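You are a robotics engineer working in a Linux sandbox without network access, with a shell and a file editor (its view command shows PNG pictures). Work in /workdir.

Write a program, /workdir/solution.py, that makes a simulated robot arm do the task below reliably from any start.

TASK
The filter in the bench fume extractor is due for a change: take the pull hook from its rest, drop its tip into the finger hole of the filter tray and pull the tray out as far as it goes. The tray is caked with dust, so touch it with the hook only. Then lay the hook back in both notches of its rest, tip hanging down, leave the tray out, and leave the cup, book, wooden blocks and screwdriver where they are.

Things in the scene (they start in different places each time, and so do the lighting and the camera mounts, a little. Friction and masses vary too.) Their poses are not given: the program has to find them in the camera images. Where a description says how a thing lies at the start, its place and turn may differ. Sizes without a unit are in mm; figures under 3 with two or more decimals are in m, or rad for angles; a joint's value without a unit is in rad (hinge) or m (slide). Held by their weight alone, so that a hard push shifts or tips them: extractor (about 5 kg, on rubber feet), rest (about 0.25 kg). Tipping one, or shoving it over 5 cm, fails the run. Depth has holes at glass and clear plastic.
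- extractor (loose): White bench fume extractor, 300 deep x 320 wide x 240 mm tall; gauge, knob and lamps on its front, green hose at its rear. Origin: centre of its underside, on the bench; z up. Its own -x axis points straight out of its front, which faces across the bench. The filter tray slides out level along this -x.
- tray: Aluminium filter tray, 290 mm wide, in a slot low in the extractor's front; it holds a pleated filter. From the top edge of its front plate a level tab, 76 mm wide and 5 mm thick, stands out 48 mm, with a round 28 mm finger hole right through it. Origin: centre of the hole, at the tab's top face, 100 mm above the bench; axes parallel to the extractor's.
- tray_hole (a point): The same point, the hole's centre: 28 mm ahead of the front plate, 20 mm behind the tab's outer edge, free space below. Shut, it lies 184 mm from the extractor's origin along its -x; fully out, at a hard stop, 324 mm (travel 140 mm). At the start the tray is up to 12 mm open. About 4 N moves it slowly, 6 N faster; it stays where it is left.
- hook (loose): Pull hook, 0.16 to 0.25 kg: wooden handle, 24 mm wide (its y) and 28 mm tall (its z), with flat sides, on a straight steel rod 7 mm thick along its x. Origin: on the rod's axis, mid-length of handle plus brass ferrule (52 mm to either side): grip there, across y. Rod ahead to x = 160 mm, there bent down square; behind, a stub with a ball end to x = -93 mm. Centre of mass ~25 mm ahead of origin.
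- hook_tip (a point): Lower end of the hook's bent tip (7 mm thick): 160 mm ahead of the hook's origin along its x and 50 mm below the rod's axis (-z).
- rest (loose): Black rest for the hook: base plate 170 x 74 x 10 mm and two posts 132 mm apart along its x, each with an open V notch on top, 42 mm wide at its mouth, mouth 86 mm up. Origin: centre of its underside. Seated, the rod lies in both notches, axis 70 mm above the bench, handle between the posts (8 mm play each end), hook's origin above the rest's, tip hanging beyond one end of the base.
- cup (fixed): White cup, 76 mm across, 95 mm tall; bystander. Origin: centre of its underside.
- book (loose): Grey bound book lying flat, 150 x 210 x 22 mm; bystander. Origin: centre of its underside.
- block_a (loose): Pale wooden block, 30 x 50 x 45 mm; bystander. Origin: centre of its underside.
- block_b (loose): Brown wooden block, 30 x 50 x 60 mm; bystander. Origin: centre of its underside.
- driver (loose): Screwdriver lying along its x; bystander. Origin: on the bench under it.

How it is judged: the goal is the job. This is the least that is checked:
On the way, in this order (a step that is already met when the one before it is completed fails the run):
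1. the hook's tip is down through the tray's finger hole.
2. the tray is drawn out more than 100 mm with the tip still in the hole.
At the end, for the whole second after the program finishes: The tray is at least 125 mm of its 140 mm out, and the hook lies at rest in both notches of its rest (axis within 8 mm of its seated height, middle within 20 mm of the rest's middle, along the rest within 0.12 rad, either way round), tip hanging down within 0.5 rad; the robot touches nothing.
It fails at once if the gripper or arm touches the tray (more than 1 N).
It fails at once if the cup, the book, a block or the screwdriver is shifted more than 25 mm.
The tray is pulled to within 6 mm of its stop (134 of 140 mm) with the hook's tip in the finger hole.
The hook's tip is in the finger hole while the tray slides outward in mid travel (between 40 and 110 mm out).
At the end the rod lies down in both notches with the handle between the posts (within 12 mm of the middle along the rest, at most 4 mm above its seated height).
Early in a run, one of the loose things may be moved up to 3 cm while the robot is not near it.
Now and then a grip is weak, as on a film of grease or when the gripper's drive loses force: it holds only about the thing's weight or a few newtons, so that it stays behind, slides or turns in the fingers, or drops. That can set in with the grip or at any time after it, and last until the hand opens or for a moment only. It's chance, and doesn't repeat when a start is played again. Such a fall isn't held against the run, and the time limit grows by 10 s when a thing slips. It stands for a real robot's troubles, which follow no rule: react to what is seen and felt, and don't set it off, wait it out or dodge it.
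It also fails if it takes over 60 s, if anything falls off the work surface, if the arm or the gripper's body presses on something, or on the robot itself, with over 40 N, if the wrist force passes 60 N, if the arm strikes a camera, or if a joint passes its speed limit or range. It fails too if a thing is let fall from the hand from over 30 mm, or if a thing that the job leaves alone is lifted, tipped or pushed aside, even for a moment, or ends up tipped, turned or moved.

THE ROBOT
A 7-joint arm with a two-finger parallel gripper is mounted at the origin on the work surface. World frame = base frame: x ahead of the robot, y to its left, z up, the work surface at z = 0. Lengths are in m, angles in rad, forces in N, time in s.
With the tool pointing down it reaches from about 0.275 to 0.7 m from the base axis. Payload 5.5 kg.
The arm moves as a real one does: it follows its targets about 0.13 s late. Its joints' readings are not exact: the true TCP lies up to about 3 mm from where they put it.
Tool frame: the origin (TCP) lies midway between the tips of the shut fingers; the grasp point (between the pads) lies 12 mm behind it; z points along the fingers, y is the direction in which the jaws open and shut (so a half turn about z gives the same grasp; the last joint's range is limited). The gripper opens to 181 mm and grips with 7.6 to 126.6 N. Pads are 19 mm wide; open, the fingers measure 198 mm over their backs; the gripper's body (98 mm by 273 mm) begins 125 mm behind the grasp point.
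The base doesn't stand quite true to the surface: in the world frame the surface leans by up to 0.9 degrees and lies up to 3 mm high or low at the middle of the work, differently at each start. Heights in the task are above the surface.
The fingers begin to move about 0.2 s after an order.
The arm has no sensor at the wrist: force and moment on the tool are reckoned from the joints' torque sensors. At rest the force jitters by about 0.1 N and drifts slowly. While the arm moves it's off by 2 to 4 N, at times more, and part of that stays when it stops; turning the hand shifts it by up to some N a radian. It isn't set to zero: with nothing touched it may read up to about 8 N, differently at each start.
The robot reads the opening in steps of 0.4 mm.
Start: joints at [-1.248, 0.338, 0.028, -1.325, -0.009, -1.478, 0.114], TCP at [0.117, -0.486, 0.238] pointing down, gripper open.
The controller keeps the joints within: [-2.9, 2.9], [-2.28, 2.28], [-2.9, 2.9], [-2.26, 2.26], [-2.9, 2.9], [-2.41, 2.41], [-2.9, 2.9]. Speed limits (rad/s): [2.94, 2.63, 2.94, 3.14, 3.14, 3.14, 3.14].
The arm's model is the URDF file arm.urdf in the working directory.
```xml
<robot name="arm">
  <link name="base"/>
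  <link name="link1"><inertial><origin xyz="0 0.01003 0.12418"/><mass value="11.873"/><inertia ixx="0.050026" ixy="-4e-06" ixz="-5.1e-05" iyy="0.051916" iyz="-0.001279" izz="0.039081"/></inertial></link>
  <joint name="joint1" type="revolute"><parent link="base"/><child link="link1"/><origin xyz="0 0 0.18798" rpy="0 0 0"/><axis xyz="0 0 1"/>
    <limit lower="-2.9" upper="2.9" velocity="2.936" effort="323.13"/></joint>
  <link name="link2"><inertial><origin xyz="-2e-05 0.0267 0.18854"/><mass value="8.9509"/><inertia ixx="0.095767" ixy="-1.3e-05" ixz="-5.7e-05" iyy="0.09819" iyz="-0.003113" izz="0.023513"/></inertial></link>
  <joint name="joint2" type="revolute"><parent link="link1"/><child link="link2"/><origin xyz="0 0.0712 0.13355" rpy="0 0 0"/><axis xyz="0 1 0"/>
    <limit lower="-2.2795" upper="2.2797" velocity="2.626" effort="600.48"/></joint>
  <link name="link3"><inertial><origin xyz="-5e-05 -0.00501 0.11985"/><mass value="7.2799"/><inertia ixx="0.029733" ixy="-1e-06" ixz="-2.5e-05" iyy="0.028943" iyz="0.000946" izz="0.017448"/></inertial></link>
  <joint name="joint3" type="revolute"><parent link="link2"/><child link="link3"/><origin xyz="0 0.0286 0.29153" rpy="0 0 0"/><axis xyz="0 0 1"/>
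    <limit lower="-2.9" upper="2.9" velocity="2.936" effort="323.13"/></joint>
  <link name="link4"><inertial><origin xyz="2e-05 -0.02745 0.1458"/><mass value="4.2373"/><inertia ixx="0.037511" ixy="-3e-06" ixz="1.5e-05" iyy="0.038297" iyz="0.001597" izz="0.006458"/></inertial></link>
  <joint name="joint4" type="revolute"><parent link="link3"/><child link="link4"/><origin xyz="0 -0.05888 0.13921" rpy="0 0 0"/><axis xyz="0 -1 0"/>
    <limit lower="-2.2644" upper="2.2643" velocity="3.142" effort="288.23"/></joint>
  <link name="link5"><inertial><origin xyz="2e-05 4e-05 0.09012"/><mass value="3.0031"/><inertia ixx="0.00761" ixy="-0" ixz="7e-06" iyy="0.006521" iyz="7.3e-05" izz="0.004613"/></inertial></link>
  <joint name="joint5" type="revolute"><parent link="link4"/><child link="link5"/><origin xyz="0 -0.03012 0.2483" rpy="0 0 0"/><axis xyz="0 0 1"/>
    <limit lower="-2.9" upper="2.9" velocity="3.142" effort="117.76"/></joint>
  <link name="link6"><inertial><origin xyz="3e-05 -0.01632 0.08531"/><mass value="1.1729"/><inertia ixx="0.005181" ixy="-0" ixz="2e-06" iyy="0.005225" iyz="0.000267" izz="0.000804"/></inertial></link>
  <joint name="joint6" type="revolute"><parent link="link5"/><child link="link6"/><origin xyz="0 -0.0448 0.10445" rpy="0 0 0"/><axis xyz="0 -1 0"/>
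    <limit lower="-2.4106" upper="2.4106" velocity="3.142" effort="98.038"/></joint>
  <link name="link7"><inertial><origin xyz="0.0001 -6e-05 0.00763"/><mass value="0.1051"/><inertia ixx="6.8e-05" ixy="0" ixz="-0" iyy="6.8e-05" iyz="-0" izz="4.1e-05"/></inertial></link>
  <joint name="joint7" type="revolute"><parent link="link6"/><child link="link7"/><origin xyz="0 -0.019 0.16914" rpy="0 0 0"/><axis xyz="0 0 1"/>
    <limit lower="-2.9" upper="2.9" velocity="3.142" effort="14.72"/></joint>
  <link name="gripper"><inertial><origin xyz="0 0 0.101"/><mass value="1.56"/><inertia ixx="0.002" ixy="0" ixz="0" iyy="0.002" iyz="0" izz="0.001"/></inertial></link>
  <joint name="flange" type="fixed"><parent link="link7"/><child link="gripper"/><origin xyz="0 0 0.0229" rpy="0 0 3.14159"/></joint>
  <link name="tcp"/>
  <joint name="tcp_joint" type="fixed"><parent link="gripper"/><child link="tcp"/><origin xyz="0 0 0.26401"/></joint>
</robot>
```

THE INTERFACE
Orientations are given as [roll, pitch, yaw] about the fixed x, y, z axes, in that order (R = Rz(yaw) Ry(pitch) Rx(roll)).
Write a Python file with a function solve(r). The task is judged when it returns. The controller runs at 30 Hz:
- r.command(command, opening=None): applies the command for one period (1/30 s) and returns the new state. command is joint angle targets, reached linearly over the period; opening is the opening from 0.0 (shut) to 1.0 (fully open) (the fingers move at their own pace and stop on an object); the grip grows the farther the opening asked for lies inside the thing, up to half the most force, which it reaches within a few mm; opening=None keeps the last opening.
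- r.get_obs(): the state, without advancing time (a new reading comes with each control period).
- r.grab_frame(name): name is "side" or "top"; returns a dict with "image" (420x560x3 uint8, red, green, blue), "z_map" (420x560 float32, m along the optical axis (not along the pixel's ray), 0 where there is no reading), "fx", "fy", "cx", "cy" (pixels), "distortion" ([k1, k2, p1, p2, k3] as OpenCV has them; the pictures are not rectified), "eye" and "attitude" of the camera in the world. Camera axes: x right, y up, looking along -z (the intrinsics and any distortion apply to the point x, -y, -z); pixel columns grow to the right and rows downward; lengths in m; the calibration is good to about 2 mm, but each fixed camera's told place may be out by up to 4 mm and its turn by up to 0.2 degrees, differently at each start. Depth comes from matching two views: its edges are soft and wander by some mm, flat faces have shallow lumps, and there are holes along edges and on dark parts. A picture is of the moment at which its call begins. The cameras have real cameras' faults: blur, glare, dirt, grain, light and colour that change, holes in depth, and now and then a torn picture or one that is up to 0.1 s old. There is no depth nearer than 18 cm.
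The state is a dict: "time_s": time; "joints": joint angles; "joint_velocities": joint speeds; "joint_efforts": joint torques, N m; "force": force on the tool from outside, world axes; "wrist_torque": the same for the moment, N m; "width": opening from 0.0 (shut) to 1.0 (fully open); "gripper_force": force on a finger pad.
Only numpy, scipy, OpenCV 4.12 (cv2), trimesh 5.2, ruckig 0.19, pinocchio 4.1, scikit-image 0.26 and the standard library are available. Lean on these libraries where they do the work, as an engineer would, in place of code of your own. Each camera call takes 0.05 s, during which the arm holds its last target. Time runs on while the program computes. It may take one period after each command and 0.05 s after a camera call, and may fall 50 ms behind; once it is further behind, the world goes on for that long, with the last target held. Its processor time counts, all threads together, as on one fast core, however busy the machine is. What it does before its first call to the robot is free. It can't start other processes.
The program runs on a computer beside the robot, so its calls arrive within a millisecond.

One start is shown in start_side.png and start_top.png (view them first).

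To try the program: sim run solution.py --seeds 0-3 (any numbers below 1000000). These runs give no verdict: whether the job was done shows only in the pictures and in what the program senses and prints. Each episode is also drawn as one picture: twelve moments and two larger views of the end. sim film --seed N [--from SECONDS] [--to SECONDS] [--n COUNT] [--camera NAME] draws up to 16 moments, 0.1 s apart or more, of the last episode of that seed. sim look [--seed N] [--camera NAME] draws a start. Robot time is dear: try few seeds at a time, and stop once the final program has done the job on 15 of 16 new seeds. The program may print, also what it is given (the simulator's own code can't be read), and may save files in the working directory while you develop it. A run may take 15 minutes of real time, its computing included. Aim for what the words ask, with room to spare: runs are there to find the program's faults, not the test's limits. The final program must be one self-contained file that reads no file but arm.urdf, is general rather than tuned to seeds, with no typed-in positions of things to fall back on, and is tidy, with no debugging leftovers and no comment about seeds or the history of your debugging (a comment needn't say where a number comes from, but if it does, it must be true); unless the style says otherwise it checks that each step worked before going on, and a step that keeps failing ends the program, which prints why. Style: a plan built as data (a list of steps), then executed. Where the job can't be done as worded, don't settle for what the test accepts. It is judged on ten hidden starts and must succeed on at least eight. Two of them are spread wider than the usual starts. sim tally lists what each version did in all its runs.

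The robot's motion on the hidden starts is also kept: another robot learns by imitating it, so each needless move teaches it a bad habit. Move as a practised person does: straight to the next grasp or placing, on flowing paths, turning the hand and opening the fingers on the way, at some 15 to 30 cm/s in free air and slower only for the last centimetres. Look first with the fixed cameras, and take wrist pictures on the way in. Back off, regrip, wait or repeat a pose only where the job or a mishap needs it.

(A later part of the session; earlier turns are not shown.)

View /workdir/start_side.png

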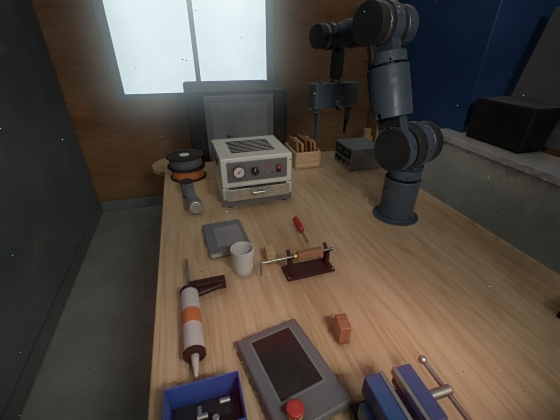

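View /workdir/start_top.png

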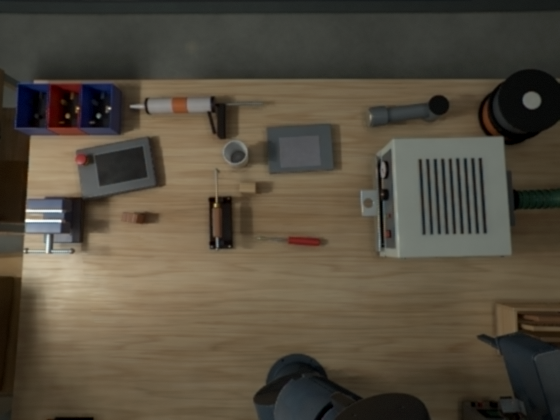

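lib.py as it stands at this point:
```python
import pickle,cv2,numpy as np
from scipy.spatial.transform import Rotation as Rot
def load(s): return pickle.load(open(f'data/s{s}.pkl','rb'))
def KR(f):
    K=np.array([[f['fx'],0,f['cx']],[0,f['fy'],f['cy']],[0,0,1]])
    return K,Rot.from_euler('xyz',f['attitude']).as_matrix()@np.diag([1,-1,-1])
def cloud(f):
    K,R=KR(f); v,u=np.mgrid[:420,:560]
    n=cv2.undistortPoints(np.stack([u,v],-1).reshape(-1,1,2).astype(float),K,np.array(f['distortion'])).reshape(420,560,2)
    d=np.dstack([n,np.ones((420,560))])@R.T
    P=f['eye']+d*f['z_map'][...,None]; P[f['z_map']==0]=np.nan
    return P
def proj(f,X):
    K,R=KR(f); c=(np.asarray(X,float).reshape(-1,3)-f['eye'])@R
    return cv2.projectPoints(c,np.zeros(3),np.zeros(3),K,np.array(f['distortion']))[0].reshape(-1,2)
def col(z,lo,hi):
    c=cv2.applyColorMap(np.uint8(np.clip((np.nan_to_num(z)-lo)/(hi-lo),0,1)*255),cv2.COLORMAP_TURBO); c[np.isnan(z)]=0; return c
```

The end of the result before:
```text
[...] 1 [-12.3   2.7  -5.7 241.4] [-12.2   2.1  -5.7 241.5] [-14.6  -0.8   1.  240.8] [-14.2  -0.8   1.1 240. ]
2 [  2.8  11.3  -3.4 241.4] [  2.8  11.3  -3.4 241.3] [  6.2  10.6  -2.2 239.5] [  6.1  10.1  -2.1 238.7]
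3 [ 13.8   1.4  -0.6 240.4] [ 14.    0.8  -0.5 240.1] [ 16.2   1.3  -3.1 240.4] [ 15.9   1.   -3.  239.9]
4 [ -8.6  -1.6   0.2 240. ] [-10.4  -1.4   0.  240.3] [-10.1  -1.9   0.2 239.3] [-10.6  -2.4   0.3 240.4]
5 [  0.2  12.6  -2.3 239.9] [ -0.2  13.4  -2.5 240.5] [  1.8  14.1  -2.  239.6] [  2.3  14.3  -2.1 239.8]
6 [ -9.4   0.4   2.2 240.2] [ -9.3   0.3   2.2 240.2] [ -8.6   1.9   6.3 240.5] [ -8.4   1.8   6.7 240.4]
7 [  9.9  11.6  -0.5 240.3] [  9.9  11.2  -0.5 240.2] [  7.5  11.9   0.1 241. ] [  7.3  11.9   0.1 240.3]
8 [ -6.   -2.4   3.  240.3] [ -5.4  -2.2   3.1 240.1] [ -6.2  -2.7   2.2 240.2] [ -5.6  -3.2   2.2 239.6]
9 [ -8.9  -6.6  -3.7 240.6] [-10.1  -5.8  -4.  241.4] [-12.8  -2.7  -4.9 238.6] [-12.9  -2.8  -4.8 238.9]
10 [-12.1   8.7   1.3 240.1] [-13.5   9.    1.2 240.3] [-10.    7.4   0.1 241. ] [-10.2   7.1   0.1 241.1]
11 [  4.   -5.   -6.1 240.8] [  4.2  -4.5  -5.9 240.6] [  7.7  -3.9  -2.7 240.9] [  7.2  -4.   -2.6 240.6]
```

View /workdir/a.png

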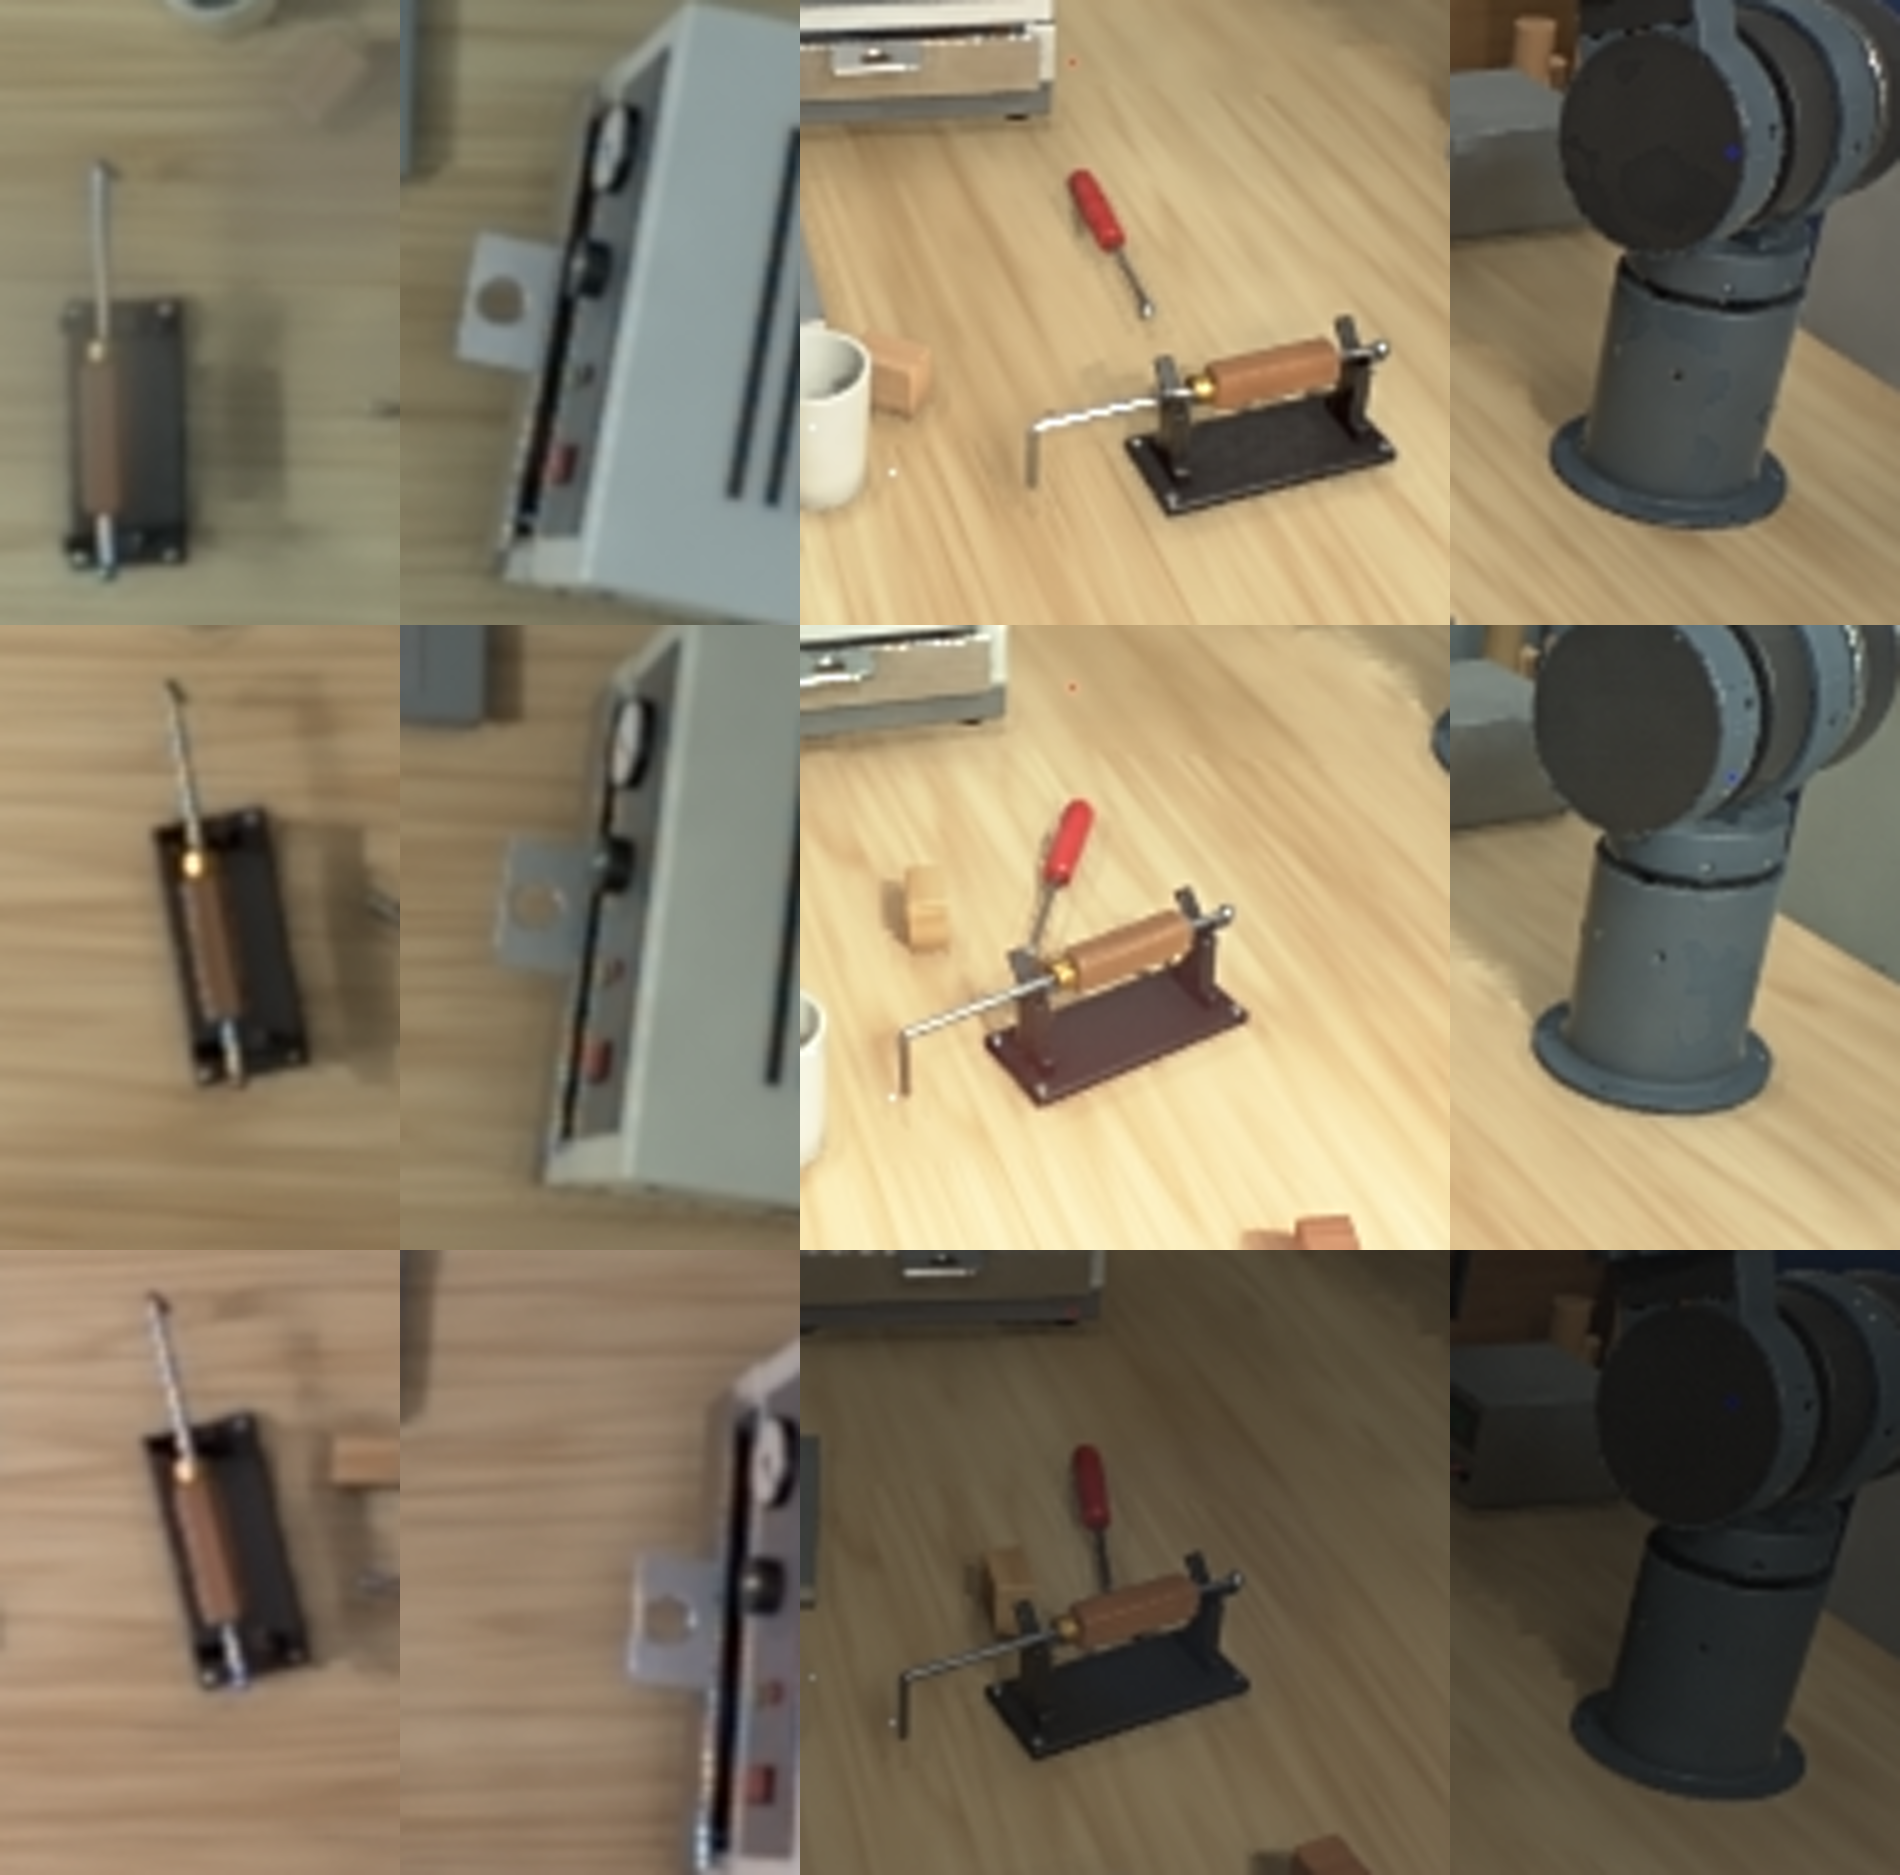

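```bash
cd /workdir; cat > p1.py <<'E'
"""Pull the fume extractor's filter tray out with the pull hook, then put the hook back."""
import itertools
from dataclasses import dataclass

import cv2
import numpy as np
import pinocchio as pin
from scipy.ndimage import gaussian_filter1d
from scipy.spatial.transform import Rotation, Slerp

cv2.setNumThreads(1)

# ---------------------------------------------------------------- sizes (m)
DT = 1 / 30
UP = np.array([0.0, 0.0, 1.0])
MAX_OPENING = 0.181
PAD_DEPTH = 0.012                       # grasp point behind the TCP
HANDLE_WIDTH = 0.024
TIP = np.array([0.160, 0.0, -0.050])    # in the hook's frame
SEAT_HEIGHT = 0.070
BOX_DEPTH, BOX_WIDTH, BOX_HEIGHT = 0.300, 0.320, 0.240
TAB_HEIGHT = 0.100
HOLE_SHUT = 0.184                       # hole ahead of the extractor's origin
TRAVEL = 0.140
HOLE_PLAY = 0.0105                      # hole radius less tip radius


class Failed(Exception):
    """A step did not do what it should."""


# ---------------------------------------------------------------- poses
def pose(xyz=(0, 0, 0), roll=0.0, pitch=0.0, yaw=0.0):
    T = np.eye(4)
    T[:3, :3] = pin.rpy.rpyToMatrix(float(roll), float(pitch), float(yaw))
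    T[:3, 3] = xyz
    return T


def nudges(twists):
    """Poses for rows of [x, y, z, rotation vector]."""
    T = np.tile(np.eye(4), (len(twists), 1, 1))
    T[:, :3, :3] = Rotation.from_rotvec(twists[:, 3:]).as_matrix()
    T[:, :3, 3] = twists[:, :3]
    return T


def apply(T, points):
    return points @ np.swapaxes(T[..., :3, :3], -1, -2) + (T[..., None, :3, 3] if T.ndim > 2 else T[:3, 3])


def shifted(T, offset):
    T = T.copy()
    T[:3, 3] += offset
    return T


def blend(A, B, share=0.5):
    turn = pin.exp3(share * pin.log3(A[:3, :3].T @ B[:3, :3]))
    T = shifted(A, share * (B[:3, 3] - A[:3, 3]))
    T[:3, :3] = A[:3, :3] @ turn
    return T


def heading(T):
    return np.arctan2(T[1, 0], T[0, 0])


def distance(A, B):
    return np.linalg.norm(A[:3, 3] - B[:3, 3])


def angle(A, B):
    return np.linalg.norm(pin.log3(A[:3, :3].T @ B[:3, :3]))


inv = np.linalg.inv


# ---------------------------------------------------------------- outlines
# An outline is a list of short 3D segments; each function takes the eye in the thing's frame.
def segments(a, b, length=0.02):
    ends = np.linspace(a, b, max(1, round(np.linalg.norm(np.subtract(b, a)) / length)) + 1)
    return list(zip(ends[:-1], ends[1:]))


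def box_outline(eye, low, high, length=0.02):
    bounds = np.array([low, high], float)
    facing = np.array([eye < bounds[0], eye > bounds[1]])
    out = []
    for k, s, t in itertools.product(range(3), (0, 1), (0, 1)):
        i, j = (k + 1) % 3, (k + 2) % 3
        if facing[s, i] != facing[t, j]:
            ends = bounds.copy()
            ends[:, i], ends[:, j] = bounds[s, i], bounds[t, j]
            out += segments(*ends, length)
    return out


def rod_outline(eye, a, b, radius=0.0035):
    a, b = np.array(a, float), np.array(b, float)
    side = np.cross(b - a, eye - a)
    side *= radius / np.linalg.norm(side)
    return segments(a + side, b + side) + segments(a - side, b - side)


def ring(radius, count):
    turn = np.linspace(0, 2 * np.pi, count + 1)
    points = radius * np.c_[np.cos(turn), np.sin(turn), 0 * turn]
    return list(zip(points[:-1], points[1:]))


def hook_outline(eye):
    return (box_outline(eye, (-0.052, -0.011, -0.013), (0.040, 0.011, 0.013), 0.013)
            + rod_outline(eye, (0.075, 0, 0), (0.157, 0, 0))
            + rod_outline(eye, (-0.085, 0, 0), (-0.055, 0, 0))
            + rod_outline(eye, (0.160, 0, -0.003), TIP))


def rest_outline(eye):
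    return box_outline(eye, (-0.085, -0.037, 0), (0.085, 0.037, 0.010))


def lid_outline(_eye):
    x, y = BOX_DEPTH / 2, BOX_WIDTH / 2
    corners = np.array([(x, y, 0), (-x, y, 0), (-x, -y, 0), (x, -y, 0), (x, y, 0)]) + BOX_HEIGHT * UP
    return [s for a, b in zip(corners, corners[1:]) for s in segments(a, b, 0.04)]


def tab_outline(_eye):
    corners = np.array([(0.022, 0.038, 0), (-0.020, 0.038, 0), (-0.020, -0.038, 0), (0.022, -0.038, 0)])
    return ring(0.014, 10) + [s for a, b in zip(corners, corners[1:]) for s in segments(a, b, 0.015)]


# ---------------------------------------------------------------- cameras
class View:
    """One picture with its depth."""
    rays = {}

    def __init__(self, name, frame):
        self.name, self.depth = name, frame["z_map"]
        self.K = np.array([[frame["fx"], 0, frame["cx"]], [0, frame["fy"], frame["cy"]], [0, 0, 1.0]])
        self.distortion = np.array(frame["distortion"], float)
        self.pose = pose(frame["eye"], *frame["attitude"]) @ np.diag([1.0, -1, -1, 1])
        self.image = frame["image"]
        tone = np.sqrt(self.image.astype(np.float32))
        self.gradient = [cv2.Scharr(tone, cv2.CV_32F, *d, scale=1 / 32) for d in ((1, 0), (0, 1))]

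    def cloud(self):
        """World point of every pixel; NaN where there is no depth."""
        if self.name not in View.rays:
            v, u = np.indices(self.depth.shape, dtype=np.float32)
            flat = cv2.undistortPoints(np.dstack([u, v]).reshape(-1, 1, 2), self.K, self.distortion)
            View.rays[self.name] = np.dstack([flat.reshape(*u.shape, 2), np.ones_like(u)])
        depth = np.where(self.depth > 0, self.depth, np.nan)
        return cv2.transform(View.rays[self.name] * depth[..., None], self.pose[:3])

    def project(self, T, points):
        """Column, row and depth of the points of a thing at pose(s) T."""
        M = (inv(self.pose) @ T).reshape(-1, 4, 4)[:, :3].astype(np.float32)
        x, y, z = np.moveaxis(M @ np.c_[points, np.ones(len(points))].T.astype(np.float32), 1, 0)
        x, y = x / z, y / z
        k1, k2, p1, p2, k3 = map(float, self.distortion)
        rr = x * x + y * y
        gain = 1 + rr * (k1 + rr * (k2 + rr * k3)) + 2 * (p1 * y + p2 * x)
        (fx, _, cx), (_, fy, cy) = self.K[:2].tolist()
        return fx * (x * gain + p2 * rr) + cx, fy * (y * gain + p1 * rr) + cy, z

    def clearance(self, T, points):
        """How far behind each point the seen surface lies; NaN where there is no depth."""
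        u, v, z = self.project(T, points)
        seen = cv2.remap(self.depth, u, v, cv2.INTER_NEAREST)
        return np.where(seen > 0, seen - z, np.nan)

    def edge_scorer(self, outline, near):
        """Function that rates poses close to `near` by the colour edges along the outline's unhidden part."""
        ends = np.array(outline(apply(inv(near), self.pose[:3, 3])))
        hidden = self.clearance(near, ends.mean(1))[0] < -0.035
        u, v, _ = (c.reshape(-1, 2) for c in self.project(near, ends.reshape(-1, 3)))
        normal = np.c_[v[:, 1] - v[:, 0], u[:, 0] - u[:, 1]]
        length = np.linalg.norm(normal, axis=1)
        normal = (normal / np.maximum(length, 1e-6)[:, None]).astype(np.float32)
        weight = np.minimum(length, 4.0) * ~hidden
        weight /= np.minimum(length, 4.0).sum()
        points = np.concatenate([ends[:, 0] + s * (ends[:, 1] - ends[:, 0]) for s in (1 / 6, 1 / 2, 5 / 6)])

        def score(T):
            u, v, _ = self.project(T, points)
            gx, gy = (cv2.remap(g, u, v, cv2.INTER_LINEAR).reshape(len(u), 3, -1, 3).sum(1) for g in self.gradient)
            across = gx * normal[:, :1] + gy * normal[:, 1:]
            return (np.einsum("ijk,ijk->ij", across, across) / 9) ** 0.25 @ weight
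        return score


def search(score, start, spread, count=150, rounds=5):
    """Cross-entropy search for the best pose; `spread` is per axis of the start's own frame."""
    rng = np.random.default_rng(0)
    mean, spread = np.zeros(6), np.array(spread, float)
    for _ in range(rounds):
        twists = mean + spread * rng.standard_normal((count, 6))
        rating = score(start @ nudges(twists))
        elite = twists[np.argsort(rating)[-count // 10:]]
        mean, spread = elite.mean(0), 0.8 * elite.std(0) + 0.2 * spread
    best = start @ nudges(mean[None])[0]
    return best, float(score(best)[0])


def fit_bench(cloud):
    """Frame on the work surface, below the robot's base."""
    P = cloud[::4, ::4].reshape(-1, 3).astype(float)
    P = P[(P[:, 0] > 0.12) & (P[:, 0] < 0.8) & (np.abs(P[:, 1]) < 0.55) & (np.abs(P[:, 2]) < 0.03)]
    if len(P) < 200:
        raise Failed("the bench is not visible")
    A, keep = np.c_[P[:, :2], np.ones(len(P))], np.ones(len(P), bool)
    for band in (0.015, 0.008, 0.006, 0.006, 0.006):
        a, b, c = plane = np.linalg.lstsq(A[keep], P[keep, 2], rcond=None)[0]
        keep = np.abs(A @ plane - P[:, 2]) < band
    return pose((0, 0, c), roll=b, pitch=-a)


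class HeightMap:
    """Highest seen point over each cell of the bench within reach; NaN where nothing was seen."""
    CELL = 0.005
    CORNER = np.array([0.1, -0.85])
    SHAPE = (160, 320)

    def __init__(self, points):
        points = points[np.isfinite(points[:, 2]) & (points[:, 2] < 0.28)]
        cells = np.rint((points[:, :2] - self.CORNER) / self.CELL).astype(int)
        inside = ((cells >= 0) & (cells < self.SHAPE)).all(1)
        top = np.full(self.SHAPE, -np.inf, np.float32)
        np.maximum.at(top, tuple(cells[inside].T), points[inside, 2])
        self.height = np.where(np.isfinite(top), top, np.nan)

    def match(self, low, high, template, reach, yaws):
        """Planar pose at which template(x, y) agrees best with the cells between two heights."""
        band = np.where(np.isnan(self.height), 0, np.where((self.height > low) & (self.height < high), 1, -1))
        steps = round(reach / self.CELL)
        x, y = np.mgrid[-steps:steps + 1, -steps:steps + 1] * self.CELL
        best = (-np.inf, None)
        for yaw in yaws:
            c, s = np.cos(yaw), np.sin(yaw)
            kernel = template(c * x + s * y, c * y - s * x).astype(np.float32)
            fit = cv2.filter2D(band.astype(np.float32), -1, kernel / np.abs(kernel).sum(), borderType=cv2.BORDER_CONSTANT)
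            _, value, _, (j, i) = cv2.minMaxLoc(fit)
            if value > best[0]:
                best = (value, pose((*(self.CORNER + self.CELL * np.array([i, j])), 0), yaw=yaw))
        return best
E
cat > t1.py <<'E'
exec(open('p1.py').read())
import pickle,time
np.set_printoptions(precision=1,suppress=True,linewidth=200)
def rest_t(x,y):
    solid=(abs(x)<.072)&(abs(y)<.012)|(abs(abs(x)-.066)<.006)&(abs(y)<.024)
    free=(abs(x)<.05)&(abs(y)>.02)&(abs(y)<.04)|(abs(abs(x)-.095)<.012)&(abs(y)>.012)&(abs(y)<.03)
    return solid/solid.sum()-free/free.sum()
def draw(v,ol,T,box,k=6):
    u,w,_=v.project(T,np.zeros((1,3)));x0,y0=int(u[0,0])-box//2,int(w[0,0])-box//2
    im=cv2.warpAffine(v.image[...,::-1].copy(),np.array([[k,0,-k*x0],[0,k,-k*y0]],float),(box*k,box*k),flags=cv2.INTER_CUBIC)
    for o,Ti in ol:
        e=np.array(o(apply(inv(Ti),v.pose[:3,3])));u,w,_=v.project(Ti,e.mean(1))
        for a,b in zip(u[0],w[0]): cv2.circle(im,(round((a-x0)*k),round((b-y0)*k)),1,(0,255,0),-1)
    return im
if __name__=='__main__':
  ims=[]
  for s in range(12):
    o,fr=pickle.load(open(f'data/s{s}.pkl','rb'))
    for k in (0,2):
        t0=time.process_time()
        V=[View(*fr[k]),View(*fr[k+1])];C=[v.cloud() for v in V];B=[fit_bench(c) for c in C]
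        P=[apply(inv(b),c.reshape(-1,3)) for b,c in zip(B,C)]
        t1=time.process_time()
        H=HeightMap(np.vstack(P));val,T=H.match(.052,.1,rest_t,.115,np.arange(0,np.pi,.1)-np.pi/2)
        t2=time.process_time()
        out=[];row=[]
        for v,b in zip(V,B):
            R,sc=search(v.edge_scorer(rest_outline,b@T),b@T,[.004,.004,0,0,0,.05])
            h=R@pose((0,0,.07));h2,sh=search(v.edge_scorer(hook_outline,h),h,[.003,.002,0,0,0,.02])
            d=inv(h)@h2
            out.append(np.r_[R[:2,3]*1e3,heading(R)*1e3,sc*10,d[:2,3]*1e3,heading(d)*1e3,sh*10]);row.append(draw(v,[(rest_outline,R),(hook_outline,h2)],R@pose((.03,0,.04)),100,5))
        print(s,round(val,2),*out,(out[0]-out[1])[:3],np.array([t1-t0,t2-t1,time.process_time()-t2])*1e3)
    ims.append(np.hstack(row))
  cv2.imwrite('a.png',np.vstack([np.hstack(ims[i:i+2]) for i in (0,4,8,10)]))
E
OMP_NUM_THREADS=1 python3 t1.py
```

View /workdir/a.png

```text
0 0.88 [417.3 273.1  43.7  11.8   5.3   2.1  14.5   9. ] [416.4 272.2  52.4  16.5   4.3   3.2 -24.9  14.3] [ 0.9  0.9 -8.7] [154.3 228.9  42.4]
0 0.85 [417.2 273.   51.2  11.2   5.3   2.1   6.8   9. ] [416.2 272.   51.6  16.3   4.3   3.5 -26.4  14.3] [ 1.   1.  -0.5] [ 46.6 202.   42.1]
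1 0.81 [408.1 406.2  55.9  15.   -3.7   0.7   8.1  10.9] [409.1 397.5  63.3  13.6  -0.8   3.7  -4.   13.1] [-1.   8.7 -7.4] [ 26.  214.1  46.4]
1 0.83 [408.2 406.3  60.5  12.9  -3.6   0.7   3.5  10.9] [409.3 397.7  64.6  13.   -1.1   3.6  -5.4  13.2] [-1.1  8.6 -4.1] [ 27.4 225.8  45.6]
2 0.87 [ 487.3  209.8 -126.8   14.4    2.5    3.8    6.8   13.2] [ 489.3  213.6 -122.2   16.6   -2.1   -0.4    4.3   13.1] [-2.  -3.8 -4.6] [ 30.4 233.1  51.7]
2 0.89 [ 487.1  209.9 -126.7   14.6    2.4    3.8    6.3   13.1] [ 489.2  213.7 -121.6   17.2   -2.9   -0.6    5.    13.3] [-2.  -3.8 -5. ] [ 27.6 211.1  48.5]
3 0.91 [511.2 226.  187.6  13.3  -0.4   3.7  -9.5  13. ] [512.6 231.6 170.8  14.5  -1.3   2.6 -14.2  12.2] [-1.4 -5.6 16.8] [ 28.8 234.6  48.6]
3 0.9 [511.2 226.1 188.5  13.3  -0.2   3.6 -10.   12.9] [512.6 231.7 169.7  14.6  -1.3   2.6 -13.7  12.2] [-1.4 -5.6 18.8] [ 22.9 198.7  42.6]
4 0.85 [449.2 289.9 253.2  13.2   3.2   2.   16.   11.3] [449.2 286.7 269.4  12.1   1.2  -0.1  -0.2  11.6] [  0.1   3.2 -16.2] [ 50.6 248.3  53.4]
4 0.88 [449.3 289.8 253.   13.1   3.1   2.1  16.3  11.3] [448.9 286.6 265.6  12.5   1.3  -0.3   2.9  11.5] [  0.4   3.2 -12.6] [ 24.3 215.1  48.4]
5 0.88 [ 451.1  406.9 -286.    11.8    4.4    0.     1.5    9. ] [ 450.3  405.2 -274.2   14.     4.3    0.9   31.5   12.9] [  0.8   1.7 -11.7] [ 30.3 196.7  45.2]
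5 0.88 [ 451.   406.8 -285.4   11.8    4.4    0.1    0.8    8.9] [ 450.3  405.2 -272.9   14.     4.5    0.8   31.1   12.9] [  0.7   1.6 -12.5] [ 24.5 191.3  49.1]
6 0.92 [ 466.1  244.1 -140.    13.3    0.4    1.1   -5.4   11.9] [ 466.4  250.5 -143.3   16.8    0.8   -0.4  -13.8   11.7] [-0.3 -6.4  3.3] [ 38.  199.2  28.5]
6 0.91 [ 465.6  244.1 -138.4   14.3    0.9    1.2   -8.1   11.9] [ 466.4  250.8 -142.9   17.3    0.9   -0.3  -12.7   11.7] [-0.8 -6.7  4.5] [ 16.6 157.9  34. ]
7 0.89 [491.  224.6 220.4  14.6   2.7   3.6   1.3  12.5] [493.1 226.9 208.3  15.7   1.    2.8 -16.5  13.7] [-2.1 -2.3 12. ] [ 21.2 148.3  32.3]
7 0.88 [491.1 224.7 221.2  14.1   2.7   3.6   0.1  12.5] [493.  226.9 210.9  15.4   1.    2.7 -19.3  13.6] [-2.  -2.2 10.3] [ 16.8 144.5  31. ]
8 0.89 [ 510.2  198.3 -224.6   13.9    1.1    2.4  -17.8   11.4] [ 510.9  197.4 -238.3   15.3    0.2   -1.6    0.1   11.5] [-0.7  0.9 13.6] [ 26.5 144.5  36.2]
8 0.84 [ 510.6  198.3 -226.3   13.5    0.7    2.5  -16.7   11.4] [ 510.9  197.1 -241.2   14.6    0.2   -1.5    2.3   11.4] [-0.3  1.1 14.9] [ 20.7 186.5  44.1]
9 0.87 [ 460.4  387.3 -287.2   12.4    0.4    2.7    4.6   10.2] [ 456.7  386.7 -281.8   15.4   -0.6    4.   -30.2   12.6] [ 3.7  0.6 -5.4] [ 26.9 195.4  47.3]
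9 0.84 [ 461.   388.2 -299.5   12.8   -0.2    1.7   16.8   10.1] [ 456.7  386.7 -283.    15.5   -0.7    4.   -30.    12.6] [  4.3   1.5 -16.6] [ 22.  211.4  48.9]
10 0.86 [512.  241.6 217.7  14.9   2.9   3.3   1.2  12.8] [517.  242.7 219.7  13.5   0.7   2.9 -27.1  11.4] [-5.1 -1.1 -1.9] [ 30.1 191.8  32.8]
10 0.9 [512.  241.6 217.5  14.9   2.7   3.3   1.6  12.8] [516.9 242.6 211.9  14.1   0.6   2.7 -20.2  11.3] [-4.9 -1.   5.6] [ 17.5 141.8  34.2]
11 0.88 [364.6 258.9  81.2  12.7   0.3   2.8  -0.9  10. ] [372.5 257.6  79.6  14.4   2.1   2.9 -13.3  11.8] [-7.9  1.3  1.6] [ 21.5 164.4  40.4]
11 0.83 [364.3 258.8  79.9  13.3   0.7   2.7   1.3  10.3] [372.6 257.7  78.9  14.1   2.1   2.9 -13.4  11.4] [-8.2  1.1  1. ] [ 19.3 159.8  38.5]
```

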